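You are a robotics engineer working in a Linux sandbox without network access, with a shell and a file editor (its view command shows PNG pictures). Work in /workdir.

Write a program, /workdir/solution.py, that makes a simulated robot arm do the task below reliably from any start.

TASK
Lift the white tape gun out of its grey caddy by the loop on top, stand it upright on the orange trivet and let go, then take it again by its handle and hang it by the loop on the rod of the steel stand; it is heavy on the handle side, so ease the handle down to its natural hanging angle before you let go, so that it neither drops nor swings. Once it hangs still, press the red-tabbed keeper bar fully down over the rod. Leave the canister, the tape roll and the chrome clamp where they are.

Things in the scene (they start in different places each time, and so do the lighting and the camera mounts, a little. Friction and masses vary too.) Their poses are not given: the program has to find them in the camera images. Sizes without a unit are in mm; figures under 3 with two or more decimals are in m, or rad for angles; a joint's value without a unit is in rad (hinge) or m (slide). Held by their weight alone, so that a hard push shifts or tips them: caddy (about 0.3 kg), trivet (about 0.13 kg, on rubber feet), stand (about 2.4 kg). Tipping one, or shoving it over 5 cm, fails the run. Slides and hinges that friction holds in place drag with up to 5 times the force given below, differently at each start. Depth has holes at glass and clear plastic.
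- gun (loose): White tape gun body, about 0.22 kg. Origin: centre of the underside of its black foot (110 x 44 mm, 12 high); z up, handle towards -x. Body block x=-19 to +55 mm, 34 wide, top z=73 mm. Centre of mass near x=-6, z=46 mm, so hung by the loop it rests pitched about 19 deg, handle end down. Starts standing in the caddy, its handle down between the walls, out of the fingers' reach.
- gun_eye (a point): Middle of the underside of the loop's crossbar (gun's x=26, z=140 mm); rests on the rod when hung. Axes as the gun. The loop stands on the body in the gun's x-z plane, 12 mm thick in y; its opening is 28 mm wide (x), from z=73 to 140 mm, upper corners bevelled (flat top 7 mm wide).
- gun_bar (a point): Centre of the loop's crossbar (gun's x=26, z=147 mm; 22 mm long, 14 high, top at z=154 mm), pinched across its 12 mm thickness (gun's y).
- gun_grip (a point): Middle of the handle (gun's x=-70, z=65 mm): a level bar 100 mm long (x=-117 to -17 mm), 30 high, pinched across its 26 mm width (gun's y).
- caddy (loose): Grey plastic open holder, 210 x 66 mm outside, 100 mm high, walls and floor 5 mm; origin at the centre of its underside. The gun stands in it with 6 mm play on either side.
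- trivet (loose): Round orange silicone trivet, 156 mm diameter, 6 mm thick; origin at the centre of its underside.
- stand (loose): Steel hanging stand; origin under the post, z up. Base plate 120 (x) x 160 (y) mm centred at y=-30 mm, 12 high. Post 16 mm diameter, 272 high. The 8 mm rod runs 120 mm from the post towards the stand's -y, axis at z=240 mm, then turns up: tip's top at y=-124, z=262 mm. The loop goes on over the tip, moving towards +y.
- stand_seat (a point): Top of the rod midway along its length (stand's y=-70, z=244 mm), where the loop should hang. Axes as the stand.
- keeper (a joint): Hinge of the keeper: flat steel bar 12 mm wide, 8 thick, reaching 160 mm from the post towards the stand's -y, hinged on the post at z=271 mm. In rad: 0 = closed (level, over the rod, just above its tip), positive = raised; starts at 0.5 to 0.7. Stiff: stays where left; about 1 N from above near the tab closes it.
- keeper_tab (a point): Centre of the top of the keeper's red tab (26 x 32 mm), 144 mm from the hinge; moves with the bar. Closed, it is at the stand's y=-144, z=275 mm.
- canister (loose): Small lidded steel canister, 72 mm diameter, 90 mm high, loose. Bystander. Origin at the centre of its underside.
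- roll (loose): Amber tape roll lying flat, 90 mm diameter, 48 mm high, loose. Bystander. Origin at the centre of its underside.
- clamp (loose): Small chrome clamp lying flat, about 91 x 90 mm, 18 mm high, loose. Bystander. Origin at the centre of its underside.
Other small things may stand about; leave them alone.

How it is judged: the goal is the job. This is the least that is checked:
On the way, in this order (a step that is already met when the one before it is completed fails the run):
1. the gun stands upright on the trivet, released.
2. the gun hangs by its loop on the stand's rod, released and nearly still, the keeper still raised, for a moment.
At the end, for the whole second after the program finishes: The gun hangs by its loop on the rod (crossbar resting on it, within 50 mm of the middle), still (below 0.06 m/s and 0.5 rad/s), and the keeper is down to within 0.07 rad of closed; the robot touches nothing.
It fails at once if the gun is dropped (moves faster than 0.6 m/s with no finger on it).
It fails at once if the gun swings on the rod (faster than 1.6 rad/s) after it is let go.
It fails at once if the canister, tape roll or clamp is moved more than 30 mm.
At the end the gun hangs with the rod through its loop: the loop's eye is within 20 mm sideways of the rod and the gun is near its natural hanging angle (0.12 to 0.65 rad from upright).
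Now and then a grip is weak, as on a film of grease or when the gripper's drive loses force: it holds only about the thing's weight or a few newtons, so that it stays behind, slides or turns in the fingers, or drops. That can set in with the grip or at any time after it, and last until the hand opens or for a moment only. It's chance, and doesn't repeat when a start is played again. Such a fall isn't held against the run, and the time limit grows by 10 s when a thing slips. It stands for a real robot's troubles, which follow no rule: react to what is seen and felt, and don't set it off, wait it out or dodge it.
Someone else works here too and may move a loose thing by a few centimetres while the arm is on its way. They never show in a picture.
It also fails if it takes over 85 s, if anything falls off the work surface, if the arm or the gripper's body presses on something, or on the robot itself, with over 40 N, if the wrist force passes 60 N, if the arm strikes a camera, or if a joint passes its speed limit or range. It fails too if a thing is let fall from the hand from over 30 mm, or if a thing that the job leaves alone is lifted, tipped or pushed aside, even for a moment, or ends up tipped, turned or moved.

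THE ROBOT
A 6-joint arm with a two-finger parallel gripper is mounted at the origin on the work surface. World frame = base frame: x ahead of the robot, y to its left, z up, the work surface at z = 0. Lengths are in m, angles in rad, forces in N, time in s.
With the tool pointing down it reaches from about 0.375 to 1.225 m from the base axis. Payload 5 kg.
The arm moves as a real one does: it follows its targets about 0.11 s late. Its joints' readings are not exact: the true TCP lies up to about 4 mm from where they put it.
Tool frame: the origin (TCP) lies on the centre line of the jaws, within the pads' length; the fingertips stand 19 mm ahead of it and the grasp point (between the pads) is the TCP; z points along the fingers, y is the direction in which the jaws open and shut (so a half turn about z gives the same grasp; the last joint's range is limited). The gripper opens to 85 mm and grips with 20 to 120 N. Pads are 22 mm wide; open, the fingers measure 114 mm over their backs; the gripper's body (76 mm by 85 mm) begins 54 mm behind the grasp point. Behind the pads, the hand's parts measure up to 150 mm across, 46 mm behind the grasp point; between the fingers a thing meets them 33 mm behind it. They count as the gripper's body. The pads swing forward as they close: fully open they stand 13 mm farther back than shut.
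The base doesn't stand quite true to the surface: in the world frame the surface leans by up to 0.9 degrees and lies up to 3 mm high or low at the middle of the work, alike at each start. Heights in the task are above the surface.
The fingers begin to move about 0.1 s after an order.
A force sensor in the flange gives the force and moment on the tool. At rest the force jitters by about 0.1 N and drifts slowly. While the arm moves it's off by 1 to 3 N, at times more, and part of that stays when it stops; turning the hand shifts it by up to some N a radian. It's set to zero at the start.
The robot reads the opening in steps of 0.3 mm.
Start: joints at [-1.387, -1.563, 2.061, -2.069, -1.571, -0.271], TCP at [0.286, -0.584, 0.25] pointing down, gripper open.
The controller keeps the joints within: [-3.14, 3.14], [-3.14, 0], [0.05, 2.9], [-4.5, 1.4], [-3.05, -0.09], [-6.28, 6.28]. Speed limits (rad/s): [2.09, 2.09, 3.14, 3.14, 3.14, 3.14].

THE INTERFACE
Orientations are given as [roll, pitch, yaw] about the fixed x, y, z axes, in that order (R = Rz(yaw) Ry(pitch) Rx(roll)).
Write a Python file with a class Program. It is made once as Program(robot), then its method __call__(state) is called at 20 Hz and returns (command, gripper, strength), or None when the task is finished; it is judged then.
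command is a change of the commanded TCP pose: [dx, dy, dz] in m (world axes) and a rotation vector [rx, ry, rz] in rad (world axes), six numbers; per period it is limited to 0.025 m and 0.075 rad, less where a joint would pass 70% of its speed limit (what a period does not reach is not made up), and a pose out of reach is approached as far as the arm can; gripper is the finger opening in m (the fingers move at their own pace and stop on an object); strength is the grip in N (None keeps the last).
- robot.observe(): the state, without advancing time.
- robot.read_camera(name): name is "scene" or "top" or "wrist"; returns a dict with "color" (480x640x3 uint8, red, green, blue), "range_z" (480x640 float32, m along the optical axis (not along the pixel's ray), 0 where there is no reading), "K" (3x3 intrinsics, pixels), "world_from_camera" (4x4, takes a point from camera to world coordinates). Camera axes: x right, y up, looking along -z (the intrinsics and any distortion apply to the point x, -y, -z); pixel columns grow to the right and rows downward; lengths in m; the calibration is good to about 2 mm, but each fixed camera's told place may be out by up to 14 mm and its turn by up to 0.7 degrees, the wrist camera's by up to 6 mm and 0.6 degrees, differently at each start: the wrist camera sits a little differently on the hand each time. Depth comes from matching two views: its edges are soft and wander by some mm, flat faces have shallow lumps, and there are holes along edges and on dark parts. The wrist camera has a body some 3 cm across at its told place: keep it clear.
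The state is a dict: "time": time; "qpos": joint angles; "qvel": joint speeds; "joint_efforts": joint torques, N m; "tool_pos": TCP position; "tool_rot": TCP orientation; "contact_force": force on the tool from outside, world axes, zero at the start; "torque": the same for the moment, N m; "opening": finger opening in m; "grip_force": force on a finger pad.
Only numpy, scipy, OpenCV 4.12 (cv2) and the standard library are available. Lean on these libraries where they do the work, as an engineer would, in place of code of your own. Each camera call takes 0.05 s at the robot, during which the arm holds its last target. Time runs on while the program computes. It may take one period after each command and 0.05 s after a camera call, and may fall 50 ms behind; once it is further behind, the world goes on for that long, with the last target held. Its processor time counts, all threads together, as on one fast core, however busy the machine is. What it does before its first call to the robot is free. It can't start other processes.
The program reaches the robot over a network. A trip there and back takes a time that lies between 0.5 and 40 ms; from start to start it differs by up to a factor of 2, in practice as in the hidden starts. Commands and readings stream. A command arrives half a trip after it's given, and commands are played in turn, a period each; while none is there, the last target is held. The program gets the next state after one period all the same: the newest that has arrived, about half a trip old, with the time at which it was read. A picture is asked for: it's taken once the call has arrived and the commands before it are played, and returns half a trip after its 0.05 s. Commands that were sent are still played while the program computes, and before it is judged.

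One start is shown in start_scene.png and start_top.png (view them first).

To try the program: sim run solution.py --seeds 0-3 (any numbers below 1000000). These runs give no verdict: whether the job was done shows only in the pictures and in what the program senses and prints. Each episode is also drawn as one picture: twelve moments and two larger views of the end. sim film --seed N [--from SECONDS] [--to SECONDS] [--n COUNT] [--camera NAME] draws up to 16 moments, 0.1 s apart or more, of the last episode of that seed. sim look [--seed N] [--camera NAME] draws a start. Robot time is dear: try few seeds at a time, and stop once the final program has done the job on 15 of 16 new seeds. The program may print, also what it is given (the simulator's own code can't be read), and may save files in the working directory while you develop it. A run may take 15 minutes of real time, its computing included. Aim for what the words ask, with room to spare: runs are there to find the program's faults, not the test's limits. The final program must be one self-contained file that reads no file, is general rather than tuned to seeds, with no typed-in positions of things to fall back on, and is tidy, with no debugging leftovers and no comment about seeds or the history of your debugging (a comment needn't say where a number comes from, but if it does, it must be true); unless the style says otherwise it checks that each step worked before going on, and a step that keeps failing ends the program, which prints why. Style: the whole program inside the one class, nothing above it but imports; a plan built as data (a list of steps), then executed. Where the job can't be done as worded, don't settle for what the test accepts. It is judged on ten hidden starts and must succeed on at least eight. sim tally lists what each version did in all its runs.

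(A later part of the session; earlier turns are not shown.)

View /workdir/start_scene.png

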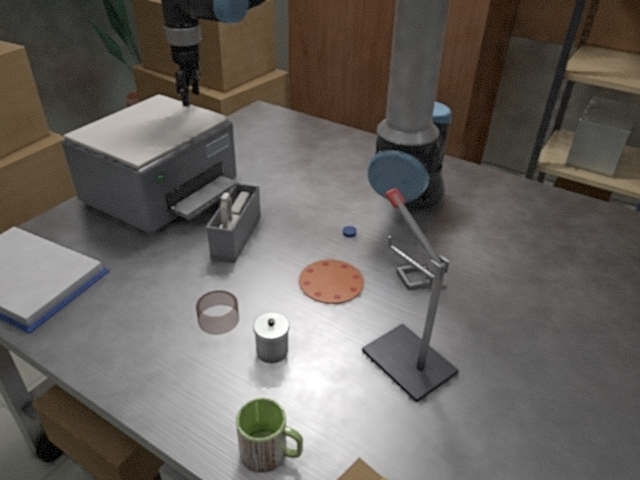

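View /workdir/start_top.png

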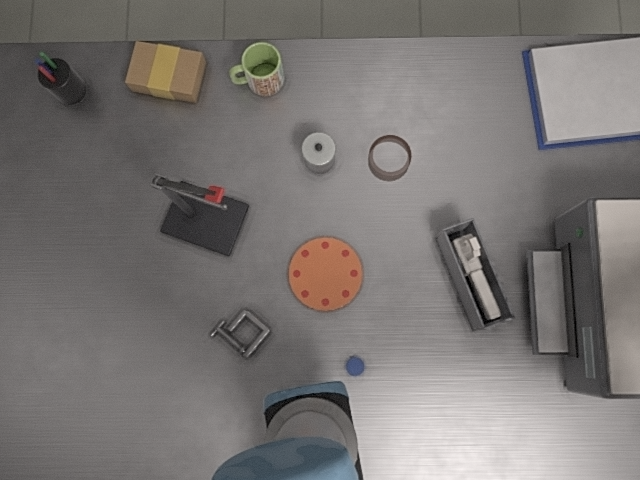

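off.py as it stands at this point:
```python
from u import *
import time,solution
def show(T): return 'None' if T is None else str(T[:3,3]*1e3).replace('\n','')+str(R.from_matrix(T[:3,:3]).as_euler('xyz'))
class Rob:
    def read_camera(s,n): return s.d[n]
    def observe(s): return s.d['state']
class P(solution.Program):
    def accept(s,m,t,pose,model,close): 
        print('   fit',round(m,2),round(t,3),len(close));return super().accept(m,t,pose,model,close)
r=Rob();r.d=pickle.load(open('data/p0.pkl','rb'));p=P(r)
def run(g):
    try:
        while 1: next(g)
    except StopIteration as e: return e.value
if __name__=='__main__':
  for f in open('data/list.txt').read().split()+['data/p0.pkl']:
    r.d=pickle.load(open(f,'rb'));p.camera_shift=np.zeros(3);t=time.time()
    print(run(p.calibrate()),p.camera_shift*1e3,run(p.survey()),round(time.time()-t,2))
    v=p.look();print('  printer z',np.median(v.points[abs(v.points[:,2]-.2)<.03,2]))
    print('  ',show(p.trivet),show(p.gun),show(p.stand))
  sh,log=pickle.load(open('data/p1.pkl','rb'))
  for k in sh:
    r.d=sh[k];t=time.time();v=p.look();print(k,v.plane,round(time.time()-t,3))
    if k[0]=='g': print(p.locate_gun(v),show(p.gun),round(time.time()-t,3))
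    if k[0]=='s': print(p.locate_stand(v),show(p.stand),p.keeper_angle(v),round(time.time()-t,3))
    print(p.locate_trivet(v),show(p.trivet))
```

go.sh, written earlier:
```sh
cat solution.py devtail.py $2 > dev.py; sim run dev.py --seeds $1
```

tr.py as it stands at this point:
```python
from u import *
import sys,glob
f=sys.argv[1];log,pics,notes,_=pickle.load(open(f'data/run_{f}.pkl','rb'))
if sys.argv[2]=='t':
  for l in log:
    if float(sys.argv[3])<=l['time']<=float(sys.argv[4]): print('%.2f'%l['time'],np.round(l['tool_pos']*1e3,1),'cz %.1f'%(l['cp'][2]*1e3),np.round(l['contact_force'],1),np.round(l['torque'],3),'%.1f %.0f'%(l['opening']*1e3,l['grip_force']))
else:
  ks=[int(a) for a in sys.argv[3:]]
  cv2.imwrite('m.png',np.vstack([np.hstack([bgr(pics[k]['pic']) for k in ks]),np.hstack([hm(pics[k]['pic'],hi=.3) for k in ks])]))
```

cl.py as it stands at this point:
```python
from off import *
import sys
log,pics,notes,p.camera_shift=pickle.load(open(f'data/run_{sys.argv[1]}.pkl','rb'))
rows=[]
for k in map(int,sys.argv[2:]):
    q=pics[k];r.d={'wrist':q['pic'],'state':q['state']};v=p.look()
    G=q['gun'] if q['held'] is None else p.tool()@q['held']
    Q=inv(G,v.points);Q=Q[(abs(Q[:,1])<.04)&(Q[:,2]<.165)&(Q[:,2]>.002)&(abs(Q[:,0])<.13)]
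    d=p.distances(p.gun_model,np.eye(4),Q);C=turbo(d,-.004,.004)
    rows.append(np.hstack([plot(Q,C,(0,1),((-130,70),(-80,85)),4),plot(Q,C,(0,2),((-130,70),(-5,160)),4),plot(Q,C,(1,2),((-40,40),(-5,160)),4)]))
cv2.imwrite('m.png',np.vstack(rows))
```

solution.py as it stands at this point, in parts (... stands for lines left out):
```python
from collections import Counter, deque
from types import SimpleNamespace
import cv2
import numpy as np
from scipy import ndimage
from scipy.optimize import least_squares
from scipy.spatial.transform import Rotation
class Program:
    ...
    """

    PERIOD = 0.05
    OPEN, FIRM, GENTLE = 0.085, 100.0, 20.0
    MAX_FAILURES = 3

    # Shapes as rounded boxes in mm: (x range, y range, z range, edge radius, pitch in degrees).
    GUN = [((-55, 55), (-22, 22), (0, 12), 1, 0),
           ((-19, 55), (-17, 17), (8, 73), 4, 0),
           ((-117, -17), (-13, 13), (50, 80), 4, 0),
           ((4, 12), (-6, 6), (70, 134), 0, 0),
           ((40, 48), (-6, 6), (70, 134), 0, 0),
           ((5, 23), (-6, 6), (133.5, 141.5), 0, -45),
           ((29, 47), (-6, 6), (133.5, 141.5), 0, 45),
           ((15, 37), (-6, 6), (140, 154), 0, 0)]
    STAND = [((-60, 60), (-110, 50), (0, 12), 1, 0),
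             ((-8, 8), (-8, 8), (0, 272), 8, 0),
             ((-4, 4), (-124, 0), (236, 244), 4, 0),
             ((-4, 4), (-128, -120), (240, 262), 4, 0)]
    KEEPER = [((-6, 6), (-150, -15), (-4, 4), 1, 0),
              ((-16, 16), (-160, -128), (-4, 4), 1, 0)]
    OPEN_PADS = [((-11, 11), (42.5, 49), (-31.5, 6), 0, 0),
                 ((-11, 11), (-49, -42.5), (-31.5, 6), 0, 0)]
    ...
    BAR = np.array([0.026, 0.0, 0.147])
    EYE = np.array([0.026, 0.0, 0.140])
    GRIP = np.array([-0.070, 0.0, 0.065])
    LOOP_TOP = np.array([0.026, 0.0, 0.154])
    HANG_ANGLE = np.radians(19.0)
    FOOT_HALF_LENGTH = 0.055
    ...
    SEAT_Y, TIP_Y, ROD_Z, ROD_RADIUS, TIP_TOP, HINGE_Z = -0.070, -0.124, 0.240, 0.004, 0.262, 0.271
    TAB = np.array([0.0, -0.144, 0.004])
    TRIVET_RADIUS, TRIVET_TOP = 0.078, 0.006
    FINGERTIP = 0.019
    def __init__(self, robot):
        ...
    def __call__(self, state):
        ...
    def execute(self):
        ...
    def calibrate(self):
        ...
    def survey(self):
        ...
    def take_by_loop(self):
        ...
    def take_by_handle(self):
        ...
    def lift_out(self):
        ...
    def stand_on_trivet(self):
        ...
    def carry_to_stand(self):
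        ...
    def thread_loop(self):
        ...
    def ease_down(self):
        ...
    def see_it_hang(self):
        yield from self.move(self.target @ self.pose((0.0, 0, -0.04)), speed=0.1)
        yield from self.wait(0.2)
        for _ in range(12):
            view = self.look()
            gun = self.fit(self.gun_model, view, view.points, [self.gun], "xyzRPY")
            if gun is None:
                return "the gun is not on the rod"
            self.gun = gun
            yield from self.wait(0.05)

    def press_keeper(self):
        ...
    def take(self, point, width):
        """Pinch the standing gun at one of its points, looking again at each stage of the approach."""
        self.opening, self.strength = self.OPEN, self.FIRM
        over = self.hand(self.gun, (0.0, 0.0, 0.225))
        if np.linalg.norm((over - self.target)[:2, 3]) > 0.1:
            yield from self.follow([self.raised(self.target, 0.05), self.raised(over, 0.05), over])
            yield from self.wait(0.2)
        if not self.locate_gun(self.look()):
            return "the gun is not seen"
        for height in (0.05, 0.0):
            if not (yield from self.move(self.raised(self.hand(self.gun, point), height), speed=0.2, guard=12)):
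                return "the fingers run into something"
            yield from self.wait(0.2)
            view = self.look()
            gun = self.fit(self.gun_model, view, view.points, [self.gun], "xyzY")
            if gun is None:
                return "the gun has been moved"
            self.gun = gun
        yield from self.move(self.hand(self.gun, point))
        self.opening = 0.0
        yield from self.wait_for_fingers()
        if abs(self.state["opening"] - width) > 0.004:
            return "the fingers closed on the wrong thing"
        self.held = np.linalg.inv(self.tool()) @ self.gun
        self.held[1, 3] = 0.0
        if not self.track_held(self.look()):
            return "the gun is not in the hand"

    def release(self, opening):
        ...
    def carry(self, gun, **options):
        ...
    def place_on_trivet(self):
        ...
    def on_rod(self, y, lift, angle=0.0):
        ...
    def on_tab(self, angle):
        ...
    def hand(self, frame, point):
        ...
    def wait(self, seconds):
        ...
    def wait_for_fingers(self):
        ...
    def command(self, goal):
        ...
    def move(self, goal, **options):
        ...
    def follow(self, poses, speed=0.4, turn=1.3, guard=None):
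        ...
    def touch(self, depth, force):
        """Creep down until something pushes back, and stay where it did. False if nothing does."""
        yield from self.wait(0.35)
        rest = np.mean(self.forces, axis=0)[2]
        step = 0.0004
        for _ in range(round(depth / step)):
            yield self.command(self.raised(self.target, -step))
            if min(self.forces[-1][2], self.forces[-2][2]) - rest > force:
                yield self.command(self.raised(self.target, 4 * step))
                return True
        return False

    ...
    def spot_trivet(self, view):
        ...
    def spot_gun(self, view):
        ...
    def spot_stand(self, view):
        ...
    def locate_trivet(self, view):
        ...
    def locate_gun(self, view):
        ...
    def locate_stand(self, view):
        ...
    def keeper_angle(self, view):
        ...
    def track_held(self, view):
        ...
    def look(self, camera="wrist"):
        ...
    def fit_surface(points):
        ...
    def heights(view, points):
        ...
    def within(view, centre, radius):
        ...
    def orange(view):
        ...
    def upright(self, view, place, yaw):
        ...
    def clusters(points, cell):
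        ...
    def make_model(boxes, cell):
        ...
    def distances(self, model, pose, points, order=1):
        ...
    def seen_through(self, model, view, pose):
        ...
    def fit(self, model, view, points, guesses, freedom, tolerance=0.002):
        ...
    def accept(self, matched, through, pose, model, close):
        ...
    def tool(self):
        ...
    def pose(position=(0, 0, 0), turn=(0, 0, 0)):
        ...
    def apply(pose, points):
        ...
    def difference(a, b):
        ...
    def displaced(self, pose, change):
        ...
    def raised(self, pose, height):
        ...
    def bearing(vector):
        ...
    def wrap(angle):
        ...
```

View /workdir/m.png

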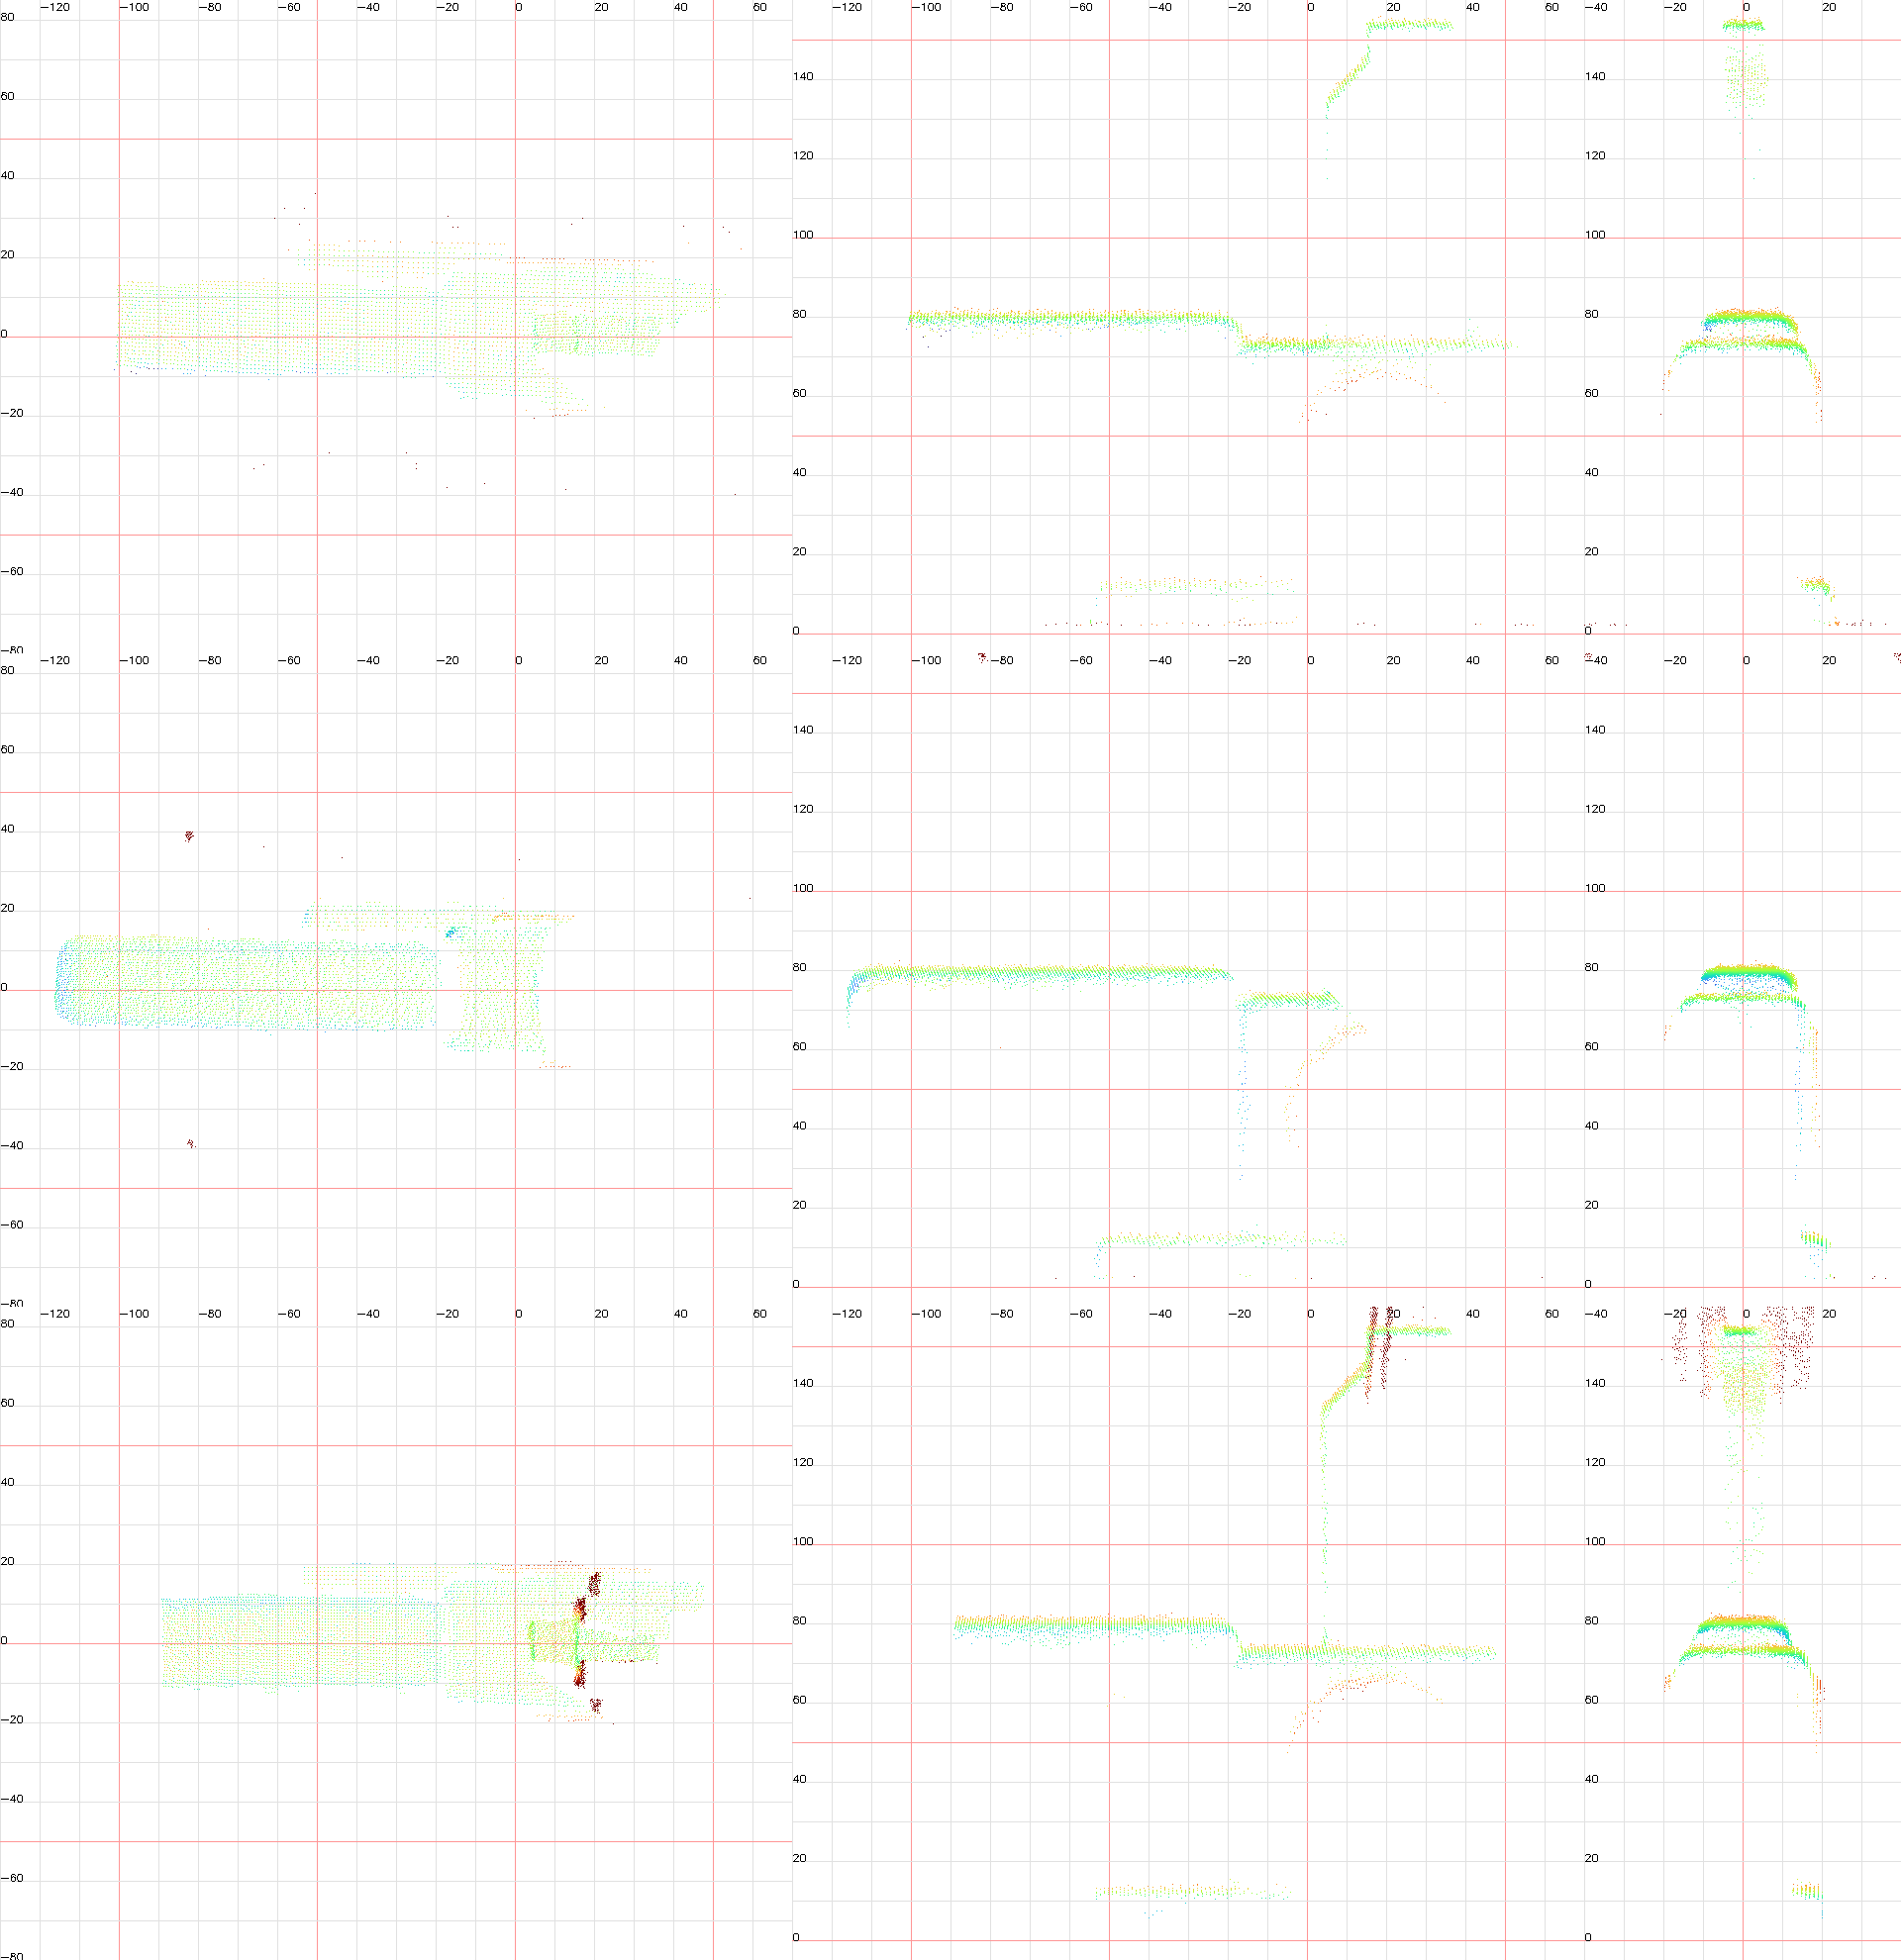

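```bash
cd /workdir; python3 - <<'E'
s=open('solution.py').read()
s=s.replace("""           ((-19, 55), (-17, 17), (8, 73), 4, 0),
           ((-117, -17), (-13, 13), (50, 80), 4, 0),
""","""           ((-17.5, 54), (-16.5, 16.5), (8, 73), 4, 0),
           ((-3, 39), (-19, 19), (22, 64), 4, 45),
           ((-116, -17), (-12, 12), (50, 80), 5, 0),
""").replace("((-55, 55), (-22, 22), (0, 12), 1, 0)","((-54, 54), (-21, 21), (0, 12), 2, 0)").replace("((-3, 39), (-19, 19), (22, 64), 4, 45)","((-2, 38), (-19, 19), (23, 63), 2, 45)").replace("(-6, 6), (70","(-5.5, 5.5), (70").replace("(-6, 6), (133","(-5.5, 5.5), (133").replace("(-6, 6), (140","(-5.5, 5.5), (140")
s=s.replace("step = 0.0004","step = 0.00025").replace("if min(self.forces[-1][2], self.forces[-2][2]) - rest > force:","if self.forces[-1][2] - rest > force:")
open('solution.py','w').write(s)
E
cat > t1.py <<'E'
from off import *
log,pics,notes,p.camera_shift=pickle.load(open('data/run_303317.pkl','rb'))
for k in (2,3,4,10,11,12,13):
    q=pics[k];r.d={'wrist':q['pic'],'state':q['state']};v=p.look()
    G=pics[5]['gun'] if k<5 else q['gun']
    for d in (-1,1): print(k,show(p.fit(p.gun_model,v,v.points[v.height>.012],[G@p.pose((.003*d,.003*d,0),(0,0,.04*d))],'xyzY')))
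E
python3 t1.py | grep -v fit; sh go.sh 1; cat data/run_303317.txt
```

```text
2 [ 525.6735 -223.166     5.9452][-0.0034 -0.0035  0.3594]
2 [ 525.6598 -223.0749    5.9617][-0.0034 -0.0035  0.3593]
3 [ 525.3673 -223.3707    5.9126][-0.0034 -0.0035  0.3611]
3 [ 525.3638 -223.3694    5.9125][-0.0034 -0.0035  0.3612]
4 [ 525.4724 -223.6837    5.7845][-0.0034 -0.0035  0.3598]
4 [ 525.4714 -223.6792    5.7843][-0.0034 -0.0035  0.3599]
10 [503.094  -34.1644   5.829 ][-0.004  -0.0005  0.4416]
10 [503.094  -34.1645   5.829 ][-0.004  -0.0005  0.4416]
11 [503.3051 -34.1443   5.9038][-0.004  -0.0006  0.4377]
11 [503.3051 -34.1443   5.9038][-0.004  -0.0006  0.4377]
12 [504.0501 -34.0228   5.5798][-0.0041 -0.0005  0.4408]
12 [504.05   -34.0206   5.5797][-0.0041 -0.0005  0.4408]
13 [504.0955 -34.0763   5.5839][-0.0041 -0.0005  0.4394]
13 [504.0954 -34.076    5.5839][-0.0041 -0.0005  0.4394]
seed 1: ran (17.52 s, 0.27 s of it while the program computed)
  peaks (forces smoothed over 0.04 s; joint_speed as a share of its limit): {'wrist_N': 8.41, 'joint_speed': 0.61}
  printed:
      0.1 s  calibrate: done
      0.3 s  survey: done
      5.4 s  take by loop: done
      7.3 s  lift out: done
     13.7 s  stand on trivet: done
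     16.1 s  take by handle: the gun has been moved
     16.1 s  take by handle: the gun is not seen
     16.2 s  take by handle: the gun is not seen
    Giving up: 'take by handle' keeps failing (the gun is not seen).
    /workdir/data/run_303317.pkl max q3 2.58
seed 1 drawn, picture: /workdir/pics/film_20_1.png
1 run
 0.12 #0 pad m0.95 t0.00 n2093 [ 287.3 -579.5  251.9] [ 3.142 -0.    -1.116]
 2.39 #2 gun m0.90 t0.05 n2042 [ 518.9 -225.9    5.9] [-0.003 -0.004  0.356] hand [  1.2  18.6 217.5] p0.003 op84.9 f0 eye [ -16.5 -511.1  147.7] [-0.006 -0.003  0.471]
 3.27 #3 gun m0.95 t0.00 n1545 [ 525.4 -222.7    5.9] [-0.003 -0.003  0.369] hand [ 19.   -1.1 197. ] p0.000 op84.9 f0 eye [ -10.6 -506.9  147.7] [-0.006 -0.003  0.484]
 4.19 #4 gun m0.95 t0.00 n1793 [ 525.2 -223.1    5.7] [-0.003 -0.003  0.367] hand [ 26.3   0.4 147.1] p0.000 op84.9 f0 eye [ -10.7 -507.3  147.5] [-0.006 -0.003  0.483]
 5.42 #5 gun m0.96 t0.00 n1738 [ 525.5 -223.2    5.8] [-0.003 -0.005  0.367] hand [ 26.1   0.  147. ] p0.001 op10.3 f98 eye [ -10.6 -507.5  147.6] [-0.006 -0.004  0.483]
 6.09 #6 gun m0.96 t0.00 n1613 [ 540.6 -217.    22.4] [-0.003 -0.116  0.368] hand [ 26.3   0.  148.2] p0.113 op10.3 f88 eye [ -10.2 -506.9  166.1] [-0.006 -0.116  0.483]
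 7.28 #7 gun m0.96 t0.00 n1561 [ 548.7 -213.9  136.4] [-0.003 -0.175  0.368] hand [ 26.5   0.  148.8] p0.171 op10.6 f76 eye [ -10.  -506.4  280.5] [-0.006 -0.174  0.484]
 8.71 #8 gun m0.97 t0.00 n1949 [506.4 -11.4 136.3] [ 0.003 -0.099  0.463] hand [ 26.6   0.  150.3] p0.270 op9.8 f102 eye [ -66.  -305.   279.3] [ 0.    -0.099  0.578]
 9.74 #9 gun m0.96 t0.00 n1927 [503.1 -33.9  35.7] [-0.004 -0.001  0.433] hand [ 26.8   0.  150.3] p0.271 op9.8 f102 eye [ -54.9 -320.2  176.8] [-0.007 -0.     0.548]
13.72 #10 gun m0.99 t0.00 n1743 [503.1 -34.4   6. ] [-0.005 -0.     0.435] hand [ 27.   -0.3 210.5] p0.270 op84.9 f0 eye [ -54.9 -320.5  147.2] [-0.007  0.001  0.55 ]
13.86 #11 gun m0.99 t0.00 n1749 [503.  -34.1   6.1] [-0.004 -0.     0.439] hand [ 27.   -0.7 210.5] p0.271 op84.9 f0 eye [ -55.1 -320.2  147.2] [-0.007  0.     0.554]
15.13 #12 gun m0.91 t0.07 n1934 [502.7 -29.8   5.5] [-0.004 -0.     0.492] hand [-71.7  -0.4 115.5] p0.000 op84.9 f0 eye [ -56.6 -314.8  146.6] [-0.007  0.001  0.607]
16.06 #13 gun m0.89 t0.30 n1535 [495.3 -18.5   5.3] [-0.004  0.001  0.631] hand [-70.   -3.8  65.1] p0.000 op84.9 f0 eye [ -67.6 -301.6  146.4] [-0.007  0.002  0.746]
```

```bash
cd /workdir; python3 tr.py 303317 t 5.0 9.0; python3 - <<'E'
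s=open('solution.py').read()
s=s.replace('self.fit(self.gun_model, view, view.points, [self.gun]','self.fit(self.gun_model, view, view.points[view.height > 0.012], [self.gun]')
open('solution.py','w').write(s)
E
sh go.sh 1; cat data/run_303317.txt
```

```text
5.04 [ 548.8 -213.5  152.8] cz 152.8 [-10.7   2.4   0.4] [ 0.024  0.076 -0.051] 31.8 0
5.09 [ 548.8 -213.5  152.8] cz 152.8 [-10.7   2.1   0.3] [ 0.02   0.076 -0.054] 23.7 0
5.14 [ 548.8 -213.5  152.8] cz 152.8 [-10.5   2.    0.2] [ 0.016  0.078 -0.053] 15.8 0
5.19 [ 549.  -213.6  153. ] cz 152.8 [-10.6   2.    0.5] [ 0.096  0.119 -0.085] 10.3 98
5.24 [ 549.  -213.6  153. ] cz 152.8 [-10.3   2.2   1.8] [ 0.037 -0.087 -0.043] 10.3 98
5.29 [ 549.  -213.6  153. ] cz 152.8 [-10.3   2.3   1.9] [ 0.042 -0.075 -0.051] 10.3 98
5.34 [ 549.  -213.6  153. ] cz 153.2 [-9.8  2.2  1.7] [ 0.043 -0.068 -0.052] 10.3 98
5.47 [ 549.  -213.6  153. ] cz 154.8 [-10.1   2.5   1.9] [ 0.039 -0.076 -0.046] 10.3 98
5.52 [ 549.  -213.5  153. ] cz 158.2 [-9.7  2.   0.6] [ 0.053 -0.099 -0.039] 10.3 97
5.57 [ 548.8 -213.4  153.3] cz 162.8 [-9.9  2.6 -2.7] [ 0.037 -0.014 -0.053] 10.3 97
5.62 [ 548.6 -213.3  154.3] cz 167.5 [-10.9   2.6  -3.8] [ 0.049  0.041 -0.047] 10.3 97
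5.67 [ 548.5 -213.2  156.8] cz 170.8 [-10.5   1.7  -4.1] [ 0.053  0.001 -0.045] 10.3 97
5.72 [ 548.6 -213.3  160.4] cz 172.5 [-11.    2.2  -4.5] [ 0.061 -0.006 -0.04 ] 10.3 97
5.77 [ 548.6 -213.3  164.5] cz 172.8 [-10.6   2.5  -3.2] [ 0.045 -0.015 -0.043] 10.3 97
5.82 [ 548.8 -213.4  168.1] cz 172.8 [-10.7   2.1  -3.2] [ 0.038 -0.021 -0.046] 10.3 97
5.87 [ 548.8 -213.5  170.5] cz 172.8 [-9.9  2.1 -2.3] [ 0.006  0.027 -0.043] 10.3 97
5.92 [ 548.9 -213.5  171.8] cz 172.8 [-10.8   2.1  -3. ] [ 0.03   0.04  -0.058] 10.3 97
5.97 [ 548.8 -213.4  172.4] cz 172.8 [-11.2   2.5  -3. ] [ 0.037  0.033 -0.051] 10.3 96
6.02 [ 548.8 -213.4  172.6] cz 173.2 [-10.5   2.5  -3.4] [ 0.036  0.014 -0.051] 10.3 95
6.14 [ 548.7 -213.4  172.6] cz 174.7 [-10.6   2.4  -3.6] [ 0.079  0.024 -0.074] 10.6 77
6.19 [ 548.7 -213.3  172.7] cz 178.3 [-10.4   2.2  -3.6] [ 0.022  0.039 -0.055] 10.6 76
6.24 [ 548.6 -213.3  173. ] cz 184.3 [-10.5   2.3  -3.5] [ 0.028  0.031 -0.047] 10.6 76
6.29 [ 548.6 -213.3  174.2] cz 192.3 [-10.2   2.3  -4.4] [ 0.029  0.026 -0.053] 10.6 76
6.34 [ 548.5 -213.2  177. ] cz 201.6 [-11.2   2.3  -5.2] [ 0.033  0.02  -0.044] 10.6 76
6.39 [ 548.5 -213.2  181.7] cz 211.2 [-10.8   2.8  -4.6] [ 0.038  0.044 -0.051] 10.6 76
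6.44 [ 548.5 -213.2  188.3] cz 220.7 [-9.5  2.6 -4.5] [ 0.039  0.031 -0.052] 10.6 76
6.49 [ 548.6 -213.3  196.5] cz 230.3 [-10.    1.4  -4.8] [ 0.032  0.024 -0.047] 10.6 76
6.54 [ 548.7 -213.3  205.5] cz 239.9 [-10.6   3.   -3.6] [ 0.025  0.029 -0.055] 10.6 76
6.59 [ 548.7 -213.4  214.9] cz 249.5 [-10.8   1.9  -3.7] [ 0.012  0.071 -0.048] 10.6 76
6.64 [ 548.8 -213.4  224.4] cz 259.1 [-10.9   1.5  -3.2] [ 0.007  0.094 -0.059] 10.6 76
6.69 [ 548.8 -213.4  234. ] cz 268.3 [-11.6   0.7  -1.9] [ 0.     0.106 -0.051] 10.6 76
6.74 [ 548.8 -213.5  243.6] cz 276.3 [-10.5   0.6  -2.2] [-0.009  0.114 -0.045] 10.6 76
6.79 [ 548.8 -213.5  253.1] cz 282.3 [-10.9   2.2  -4.5] [ 0.03   0.008 -0.054] 10.6 76
6.84 [ 548.9 -213.5  262.3] cz 285.9 [-10.7   3.   -4.7] [ 0.038  0.029 -0.049] 10.6 76
6.89 [ 548.9 -213.5  270.7] cz 287.5 [-10.2   1.1  -2.8] [ 0.022  0.031 -0.049] 10.6 76
6.94 [ 549.  -213.6  277.6] cz 287.8 [-10.6   2.9  -1.6] [ 0.031  0.034 -0.052] 10.6 76
6.99 [ 549.  -213.6  282.5] cz 287.8 [-10.2   2.1  -2.1] [ 0.027  0.034 -0.05 ] 10.6 76
7.04 [ 549.  -213.6  285.4] cz 287.8 [-9.9  2.3 -2.5] [ 0.026  0.021 -0.045] 10.6 76
7.09 [ 548.9 -213.5  286.8] cz 287.8 [-10.3   2.   -2.8] [ 0.026  0.035 -0.045] 10.6 76
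7.14 [ 548.8 -213.5  287.4] cz 287.8 [-10.4   2.   -2.9] [ 0.029  0.037 -0.042] 10.6 76
7.19 [ 548.8 -213.4  287.5] cz 287.8 [-11.    2.   -3.1] [ 0.029  0.034 -0.041] 10.6 76
7.33 [ 548.7 -213.4  287.6] cz 287.8 [-10.3   1.8  -3.3] [ 0.024  0.035 -0.046] 10.6 76
7.38 [ 548.7 -213.2  287.6] cz 287.9 [-10.6   1.9  -3.3] [ 0.009  0.025 -0.045] 10.6 76
7.42 [ 548.6 -212.8  287.6] cz 287.9 [-10.8   1.   -3.3] [-0.09   0.021 -0.046] 10.6 76
7.47 [ 548.4 -211.1  287.6] cz 287.9 [-10.2   0.5  -2. ] [-0.194  0.005 -0.046] 10.6 76
7.53 [ 547.8 -207.5  287.6] cz 288.0 [-10.8  -0.4  -3.3] [-0.267 -0.009 -0.031] 10.6 76
7.58 [ 546.9 -201.5  287.6] cz 288.0 [-10.5  -0.4  -2.8] [-0.265 -0.022 -0.031] 10.6 76
7.62 [ 545.7 -193.   287.6] cz 288.1 [-11.1   0.2  -3.1] [-0.184 -0.048 -0.032] 10.6 76
7.67 [ 544.1 -182.7  287.7] cz 288.2 [-9.6 -1.1 -2.7] [-0.085 -0.053 -0.041] 10.6 76
7.72 [ 542.4 -171.3  287.7] cz 288.2 [-9.5  0.6 -2.1] [ 0.005 -0.067 -0.045] 10.6 76
7.78 [ 540.6 -159.4  287.8] cz 288.3 [-10.1   0.5  -1.3] [ 0.04  -0.078 -0.04 ] 10.6 76
7.83 [ 538.8 -147.4  287.8] cz 288.3 [-11.2   3.5  -0.2] [ 0.065 -0.103 -0.044] 10.6 75
7.88 [ 536.9 -135.2  287.9] cz 288.4 [-9.9  2.2 -2.7] [ 0.086 -0.126 -0.045] 10.6 75
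7.92 [ 535.1 -123.1  288. ] cz 288.4 [-10.2   0.5  -1.1] [ 0.099 -0.157 -0.042] 10.6 74
7.97 [ 533.2 -110.9  288. ] cz 288.5 [-9.2  2.3 -1.3] [ 0.113 -0.188 -0.054] 10.6 74
8.03 [531.4 -98.8 288.1] cz 288.5 [-10.4   3.8  -1.6] [ 0.124 -0.217 -0.041] 10.6 73
8.07 [529.5 -86.6 288.1] cz 288.6 [-11.1   2.6  -1.4] [ 0.144 -0.243 -0.055] 10.6 72
8.12 [527.6 -74.4 288.2] cz 288.6 [-8.1  1.6 -2. ] [ 0.155 -0.267 -0.044] 9.8 102
8.18 [525.7 -62.3 288.3] cz 288.7 [-9.4  1.5 -1.7] [ 0.199 -0.359 -0.047] 9.8 102
8.22 [523.9 -50.2 288.3] cz 288.7 [-9.8  2.2 -2.3] [ 0.22  -0.338 -0.057] 9.8 102
8.28 [522.1 -38.6 288.4] cz 288.7 [-10.2   2.4  -1.5] [ 0.299 -0.335 -0.06 ] 9.8 102
8.32 [520.4 -28.1 288.4] cz 288.7 [-10.1   3.6  -1.9] [ 0.416 -0.354 -0.077] 9.8 102
8.38 [519.1 -19.6 288.5] cz 288.7 [-9.3  3.2 -0. ] [ 0.499 -0.358 -0.092] 9.8 102
8.43 [518.1 -13.5 288.5] cz 288.7 [-9.   3.  -1.6] [ 0.514 -0.381 -0.096] 9.8 102
8.47 [517.5  -9.8 288.5] cz 288.7 [-8.7  3.  -2.4] [ 0.457 -0.386 -0.082] 9.8 102
8.53 [517.2  -7.9 288.5] cz 288.7 [-9.2  2.4 -2. ] [ 0.357 -0.413 -0.068] 9.8 102
8.57 [517.   -7.1 288.5] cz 288.7 [-9.   1.7 -1.8] [ 0.286 -0.419 -0.053] 9.8 102
8.62 [517.   -6.8 288.5] cz 288.3 [-8.5  1.5 -1.6] [ 0.252 -0.428 -0.056] 9.8 102
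8.76 [516.9  -6.6 288.5] cz 286.5 [-9.   1.6 -1.3] [ 0.23  -0.427 -0.057] 9.8 102
8.81 [517.   -6.6 288.5] cz 282.2 [-8.9  1.8 -1.3] [ 0.231 -0.416 -0.055] 9.8 102
8.86 [517.   -6.7 288. ] cz 275.1 [-9.4  1.2 -0.8] [ 0.236 -0.392 -0.059] 9.8 102
8.91 [517.3  -7.  286.6] cz 265.5 [-10.1   1.5  -1. ] [ 0.241 -0.37  -0.059] 9.8 102
8.96 [517.7  -7.5 283.2] cz 254.5 [-10.    2.3   0.1] [ 0.252 -0.359 -0.074] 9.8 102
seed 1: stopped at 38.17 s: the program stopped with an error, or used up its computing time (38.17 s, 0.24 s of it while the program computed)
  peaks (forces smoothed over 0.04 s; joint_speed as a share of its limit): {'wrist_N': 9.26, 'joint_speed': 0.61}
  printed:
    Traceback (most recent call last):
      File "/workdir/dev.py", line 615, in __call__
        pickle.dump((s.log,s.pics,s.notes,s.camera_shift),open(f,'wb'));print(f,'max q3',round(max(l['qpos'][2] for l in s.log),2))
        ~~~~~~~~~~~^^^^^^^^^^^^^^^^^^^^^^^^^^^^^^^^^^^^^^^^^^^^^^^^^^^^
    OSError: [Errno 27] File too large
      0.1 s  calibrate: done
      0.3 s  survey: done
      5.3 s  take by loop: done
      7.1 s  lift out: done
     13.5 s  stand on trivet: done
     16.9 s  take by handle: done
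     21.1 s  carry to stand: done
     23.3 s  thread loop: done
     27.8 s  ease down: done
     30.3 s  see it hang: done
     38.2 s  press keeper: done
seed 1 drawn, picture: /workdir/pics/film_21_1.png
1 run
 0.12 #0 pad m0.95 t0.00 n2093 [ 287.3 -579.5  251.9] [ 3.142 -0.    -1.116]
 2.39 #2 gun m0.90 t0.05 n2042 [ 518.9 -225.9    5.9] [-0.003 -0.004  0.356] hand [  1.2  18.6 217.5] p0.003 op84.9 f0 eye [ -16.5 -511.1  147.7] [-0.006 -0.003  0.471]
 3.27 #3 gun m0.95 t0.00 n1545 [ 525.4 -222.7    5.9] [-0.003 -0.003  0.369] hand [ 19.   -1.1 197. ] p0.000 op84.9 f0 eye [ -10.6 -506.9  147.7] [-0.006 -0.003  0.484]
 4.19 #4 gun m0.95 t0.00 n1793 [ 525.2 -223.1    5.7] [-0.003 -0.003  0.367] hand [ 26.3   0.4 147.1] p0.000 op84.9 f0 eye [ -10.7 -507.3  147.5] [-0.006 -0.003  0.483]
 5.42 #5 gun m0.96 t0.00 n1738 [ 525.5 -223.2    5.8] [-0.003 -0.005  0.367] hand [ 26.1   0.  147. ] p0.001 op10.3 f98 eye [ -10.6 -507.5  147.6] [-0.006 -0.004  0.483]
 6.09 #6 gun m0.96 t0.00 n1613 [ 540.6 -217.    22.4] [-0.003 -0.116  0.368] hand [ 26.3   0.  148.2] p0.113 op10.3 f88 eye [ -10.2 -506.9  166.1] [-0.006 -0.116  0.483]
 7.28 #7 gun m0.96 t0.00 n1561 [ 548.7 -213.9  136.4] [-0.003 -0.175  0.368] hand [ 26.5   0.  148.8] p0.171 op10.6 f76 eye [ -10.  -506.4  280.5] [-0.006 -0.174  0.484]
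 8.71 #8 gun m0.97 t0.00 n1949 [506.4 -11.4 136.3] [ 0.003 -0.099  0.463] hand [ 26.6   0.  150.3] p0.270 op9.8 f102 eye [ -66.  -305.   279.3] [ 0.    -0.099  0.578]
 9.74 #9 gun m0.96 t0.00 n1927 [503.1 -33.9  35.7] [-0.004 -0.001  0.433] hand [ 26.8   0.  150.3] p0.271 op9.8 f102 eye [ -54.9 -320.2  176.8] [-0.007 -0.     0.548]
13.72 #10 gun m0.99 t0.00 n1743 [503.1 -34.4   6. ] [-0.005 -0.     0.435] hand [ 27.   -0.3 210.5] p0.270 op84.9 f0 eye [ -54.9 -320.5  147.2] [-0.007  0.001  0.55 ]
13.86 #11 gun m0.99 t0.00 n1749 [503.  -34.1   6.1] [-0.004 -0.     0.439] hand [ 27.   -0.7 210.5] p0.271 op84.9 f0 eye [ -55.1 -320.2  147.2] [-0.007  0.     0.554]
15.13 #12 gun m0.91 t0.07 n1934 [502.7 -29.8   5.5] [-0.004 -0.     0.492] hand [-71.7  -0.4 115.5] p0.000 op84.9 f0 eye [ -56.6 -314.8  146.6] [-0.007  0.001  0.607]
16.06 #13 gun m0.89 t0.30 n1535 [495.3 -18.5   5.3] [-0.004  0.001  0.631] hand [-70.   -3.8  65.1] p0.000 op84.9 f0 eye [ -67.6 -301.6  146.4] [-0.007  0.002  0.746]
```

View /workdir/pics/film_21_1.png

```bash
cd /workdir; ls -la data/run*; python3 - <<'E'
s=open('devtail.py').read()
s=s.replace("""            pickle.dump((s.log,s.pics,s.notes,s.camera_shift),open(f,'wb'));print(""","""            for i,p in enumerate(s.pics):
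                pickle.dump(p.pop('pic'),open(f[:-4]+'_%d.pic'%i,'wb'))
            pickle.dump((s.log,s.pics,s.notes,s.camera_shift),open(f,'wb'));print(""")
open('devtail.py','w').write(s)
s=open('u.py').read()+"""
def load(n):
    log,pics,notes,sh=pickle.load(open(f'data/run_{n}.pkl','rb'))
    for i,p in enumerate(pics): p['pic']=pickle.load(open(f'data/run_{n}_{i}.pic','rb'))
    return log,pics,notes,sh
"""
open('u.py','w').write(s)
for f,a,b in (('tr.py',"pickle.load(open(f'data/run_{f}.pkl','rb'))","load(f)"),('cl.py',"pickle.load(open(f'data/run_{sys.argv[1]}.pkl','rb'))","load(sys.argv[1])")):
    s=open(f).read().replace(a,b);open(f,'w').write(s)
E
df -h . | tail -1; sh go.sh 2; cat data/run_321720.txt
```

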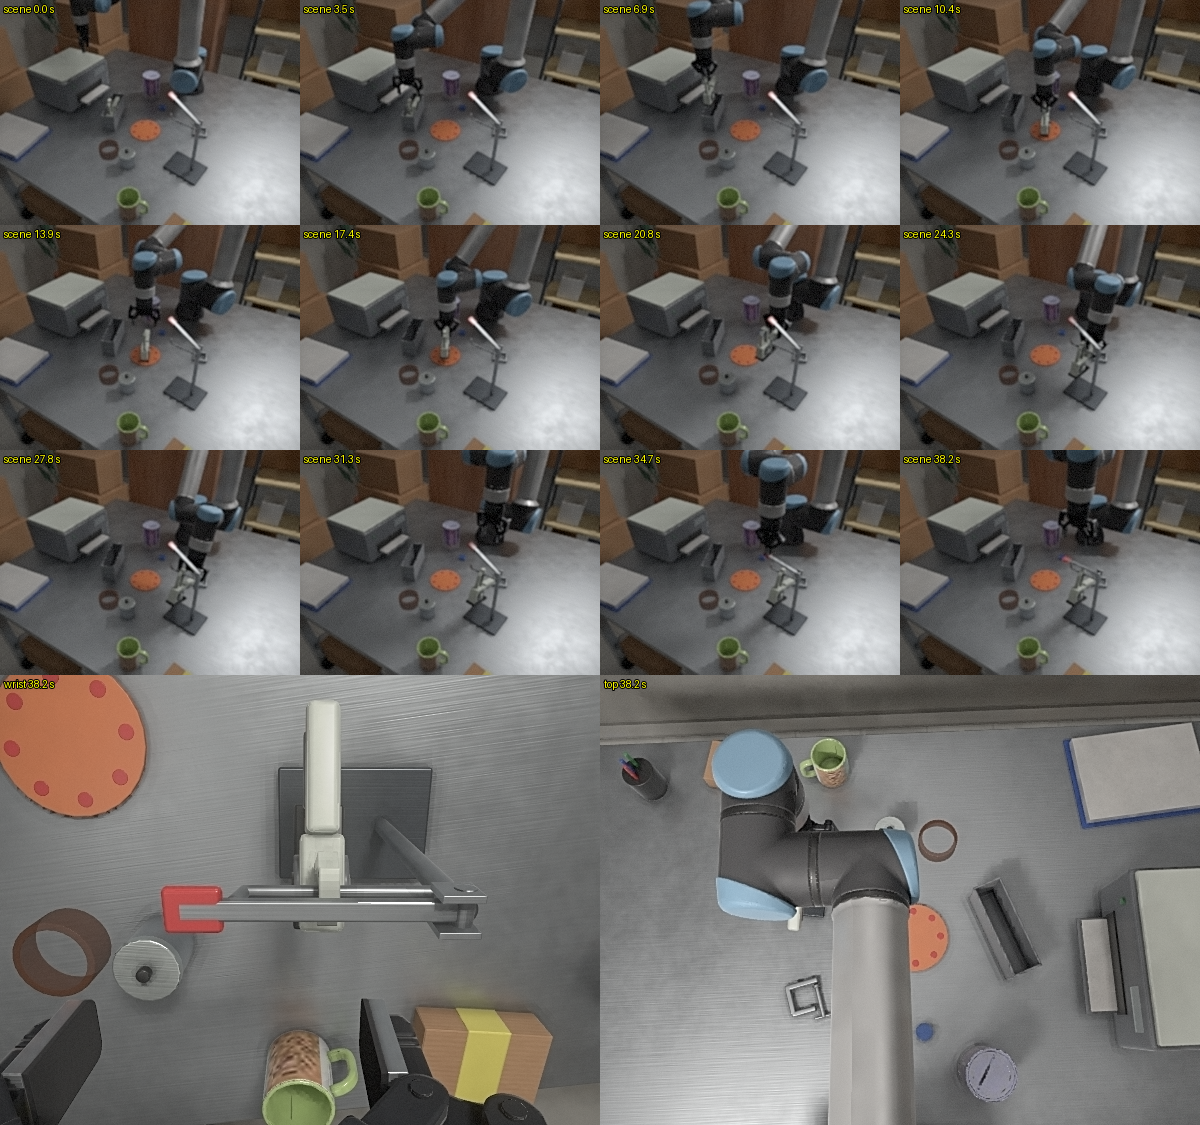

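```text
-rw-r--r-- 1 agent agent 67108864 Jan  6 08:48 data/run_303317.pkl
-rw-r--r-- 1 agent agent     2095 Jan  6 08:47 data/run_303317.txt
/dev/vda        252G  2.3G   79G   3% /
seed 2: ran (40.05 s, 0.68 s of it while the program computed)
  peaks (forces smoothed over 0.04 s; joint_speed as a share of its limit): {'wrist_N': 10.66, 'joint_speed': 0.55}; upsets: ['trivet was moved 19 mm at 10.3 s']
  printed:
      0.1 s  calibrate: done
      0.2 s  survey: done
      5.9 s  take by loop: done
      7.8 s  lift out: done
     14.6 s  stand on trivet: done
     17.9 s  take by handle: done
     22.1 s  carry to stand: done
     24.3 s  thread loop: done
     29.0 s  ease down: done
     31.4 s  see it hang: done
     38.5 s  press keeper: done
    /workdir/data/run_321720.pkl max q3 2.59
seed 2 drawn, picture: /workdir/pics/film_22_2.png
1 run
 0.11 #0 pad m0.88 t0.00 n1906 [ 282.2 -579.7  254. ] [ 3.142 -0.    -1.116]
 2.93 #2 gun m0.99 t0.00 n1697 [ 505.7 -300.3    3. ] [ 0.005 -0.002 -0.352] hand [  8.4   2.7 234.7] p-0.007 op84.9 f0 eye [ -62.8 -596.6  130.2] [ 0.007  0.007 -0.303]
 3.83 #3 gun m0.99 t0.00 n2099 [ 505.9 -300.4    3. ] [ 0.005 -0.002 -0.35 ] hand [ 25.9   0.2 197. ] p0.000 op84.9 f0 eye [ -62.6 -596.6  130.1] [ 0.007  0.007 -0.3  ]
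 4.70 #4 gun m0.99 t0.00 n1706 [ 506.1 -300.9    2.8] [ 0.005 -0.002 -0.349] hand [ 25.6   0.4 147.1] p0.000 op84.9 f0 eye [ -62.4 -597.1  130. ] [ 0.007  0.007 -0.299]
 5.92 #5 gun m0.96 t0.00 n1733 [ 506.3 -301.1    2.8] [ 0.005 -0.003 -0.349] hand [ 26.1   0.  147.1] p0.001 op10.6 f98 eye [ -62.4 -597.3  130. ] [ 0.007  0.006 -0.299]
 6.58 #6 gun m0.96 t0.00 n1718 [ 506.5 -301.    22.5] [ 0.005 -0.005 -0.349] hand [ 26.    0.  147.1] p0.004 op10.3 f97 eye [ -62.3 -597.2  149.8] [ 0.007  0.004 -0.3  ]
 7.75 #7 gun m0.96 t0.00 n1743 [ 506.4 -301.   137.5] [ 0.005 -0.005 -0.349] hand [ 26.    0.  147.1] p0.003 op10.3 f97 eye [ -61.3 -597.8  264.7] [ 0.007  0.005 -0.299]
 9.66 #8 gun m0.96 t0.00 n1724 [494.5   8.5 151.8] [-0.008 -0.005  0.517] hand [ 26.2   0.  147.1] p0.004 op10.3 f97 eye [ -91.8 -266.6  280.8] [ 0.    -0.001  0.567]
10.72 #9 gun m0.96 t0.00 n1716 [478.6  11.7  32. ] [0.004 0.004 0.524] hand [ 26.1   0.  147.1] p0.003 op10.3 f97 eye [-106.9 -264.3  161. ] [0.013 0.008 0.574]
14.64 #10 gun m1.00 t0.00 n1905 [496.1   2.1   1.9] [0.004 0.003 0.503] hand [ 26.8  -1.2 207.4] p0.003 op84.9 f0 eye [ -89.  -273.4  130.7] [0.012 0.007 0.552]
14.71 #11 gun m0.99 t0.00 n1888 [496.1   2.3   1.9] [0.004 0.002 0.505] hand [ 26.7  -1.4 207.4] p0.003 op84.9 f0 eye [ -89.1 -273.2  130.7] [0.012 0.007 0.555]
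15.97 #12 gun m1.00 t0.00 n1685 [497.2   1.3   1.4] [0.004 0.002 0.51 ] hand [-70.6   2.  115.5] p0.000 op84.9 f0 eye [ -88.  -274.   130.2] [0.012 0.007 0.56 ]
16.84 #13 gun m1.00 t0.00 n1957 [497.5   0.9   1.2] [0.004 0.002 0.51 ] hand [-70.1   0.5  65.2] p0.000 op84.9 f0 eye [ -87.7 -274.4  130. ] [0.012 0.007 0.56 ]
17.95 #14 gun m0.95 t0.00 n1923 [498.    0.9   1.3] [0.004 0.    0.51 ] hand [-70.    0.   65.2] p0.002 op25.0 f98 eye [ -87.5 -274.6  130.2] [0.012 0.005 0.56 ]
18.67 #15 gun m0.95 t0.00 n1922 [497.5   1.   21. ] [0.005 0.001 0.51 ] hand [-70.    0.   65.2] p0.002 op25.0 f98 eye [ -87.7 -274.6  149.8] [0.013 0.006 0.56 ]
19.83 #16 gun m0.94 t0.00 n1925 [497.5   1.  138.9] [0.004 0.002 0.51 ] hand [-70.1   0.   65.2] p0.001 op25.0 f98 eye [ -86.6 -275.1  267.7] [0.013 0.006 0.56 ]
21.15 #17 gun m0.94 t0.00 n1934 [585.8  85.6 155.1] [-0.005 -0.009 -0.049] hand [-70.    0.   65.2] p0.002 op25.0 f98 eye [  -0.3 -199.   283.9] [ 0. -0.  0.]
21.15 #17 stand m0.99 t0.00 n1533 [607.1 279.8  -4.8] [ 0.001  0.002 -0.054]
22.05 #18 gun m0.95 t0.00 n1914 [572.8 127.3 138.8] [ 0.001  0.003 -0.054] hand [-70.    0.   65.2] p0.001 op25.0 f98 eye [  -0.1 -154.   283.8] [0.    0.001 0.   ]
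22.05 #18 stand m0.99 t0.00 n1646 [606.9 279.6  -5.3] [ 0.001  0.002 -0.056]
25.89 #19 gun m0.95 t0.00 n1909 [622.5 208.5 103. ] [ 0.001 -0.327 -0.056] hand [-70.    0.   65.2] p-0.001 op25.0 f98 eye [ -1.3 -70.  249.3] [-0.    -0.329  0.   ]
25.89 #19 stand m1.00 t0.00 n1536 [608.  279.8  -6.7] [ 0.002  0.003 -0.057]
30.04 #20 gun m1.00 t0.00 n1676 [626.2 208.1  95.6] [-0.006 -0.364 -0.05 ] hand [-69.4   0.1 108.6] p0.036 op60.1 f0 eye [ -4.  -69.4 242.5] [-0.008 -0.367  0.007]
30.16 #21 gun m0.99 t0.00 n1649 [626.6 208.1  95.7] [ 0.001 -0.368 -0.053] hand [-69.4   0.6 108.9] p0.040 op60.1 f0 eye [ -4.2 -70.3 242.5] [-0.001 -0.371  0.004]
30.27 #22 gun m0.99 t0.00 n1659 [625.7 208.8  95.7] [ 0.    -0.361 -0.05 ] hand [-69.3   0.2 108.2] p0.033 op60.1 f0 eye [ -4.2 -69.6 242.6] [-0.002 -0.364  0.007]
30.39 #23 gun m1.00 t0.00 n1691 [624.7 208.3  95.5] [ 0.001 -0.354 -0.053] hand [-69.1   0.5 107.5] p0.026 op60.1 f0 eye [ -4.1 -70.2 242.6] [-0.001 -0.357  0.004]
30.51 #24 gun m1.00 t0.00 n1678 [625.1 208.2  95.5] [ 0.001 -0.357 -0.054] hand [-69.2   0.3 107.9] p0.028 op60.1 f0 eye [ -4.1 -70.2 242.5] [-0.001 -0.36   0.003]
30.62 #25 gun m0.99 t0.00 n1672 [626.1 208.7  95.7] [ 0.01  -0.365 -0.057] hand [-69.2   0.6 108.6] p0.037 op60.1 f0 eye [ -4.3 -70.9 242.5] [ 0.008 -0.368 -0.   ]
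30.73 #26 gun m0.99 t0.00 n1658 [626.3 207.9  95.7] [-0.007 -0.365 -0.051] hand [-69.5   0.1 108.7] p0.037 op60.1 f0 eye [ -4.  -69.4 242.5] [-0.009 -0.368  0.006]
30.85 #27 gun m0.99 t0.00 n1670 [625.6 208.2  95.6] [ 0.001 -0.36  -0.055] hand [-69.3   0.4 108.2] p0.032 op60.1 f0 eye [ -4.  -70.2 242.6] [-0.001 -0.363  0.003]
30.97 #28 gun m1.00 t0.00 n1680 [625.  209.   95.5] [ 0.004 -0.356 -0.05 ] hand [-69.1   0.3 107.8] p0.028 op60.1 f0 eye [ -4.2 -70.  242.6] [ 0.002 -0.359  0.007]
31.08 #29 gun m0.99 t0.00 n1670 [625.3 208.2  95.5] [-0.    -0.359 -0.055] hand [-69.2   0.3 108. ] p0.031 op60.1 f0 eye [ -4.2 -70.1 242.6] [-0.002 -0.362  0.003]
31.20 #30 gun m0.99 t0.00 n1671 [625.9 208.1  95.6] [ 0.001 -0.363 -0.056] hand [-69.3   0.3 108.4] p0.035 op60.1 f0 eye [ -4.2 -70.3 242.5] [-0.001 -0.366  0.001]
31.32 #31 gun m1.00 t0.00 n1653 [625.8 208.9  95.6] [ 0.004 -0.364 -0.05 ] hand [-69.1   0.4 108.5] p0.035 op60.1 f0 eye [ -4.4 -70.  242.5] [ 0.002 -0.367  0.007]
33.53 #32 stand m0.94 t0.01 n2414 [606.  282.5  -4.5] [ 0.     0.002 -0.061]
33.53 #32 keeper m0.97 t0.02 n1644 [606.5 282.4 266.5] [-0.515  0.002 -0.061]
38.53 #33 stand m0.94 t0.00 n1595 [605.8 281.7  -4.6] [ 0.001  0.003 -0.06 ]
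38.53 #33 keeper m0.97 t0.01 n1972 [606.5 281.5 266.4] [ 0.006  0.003 -0.06 ]
```

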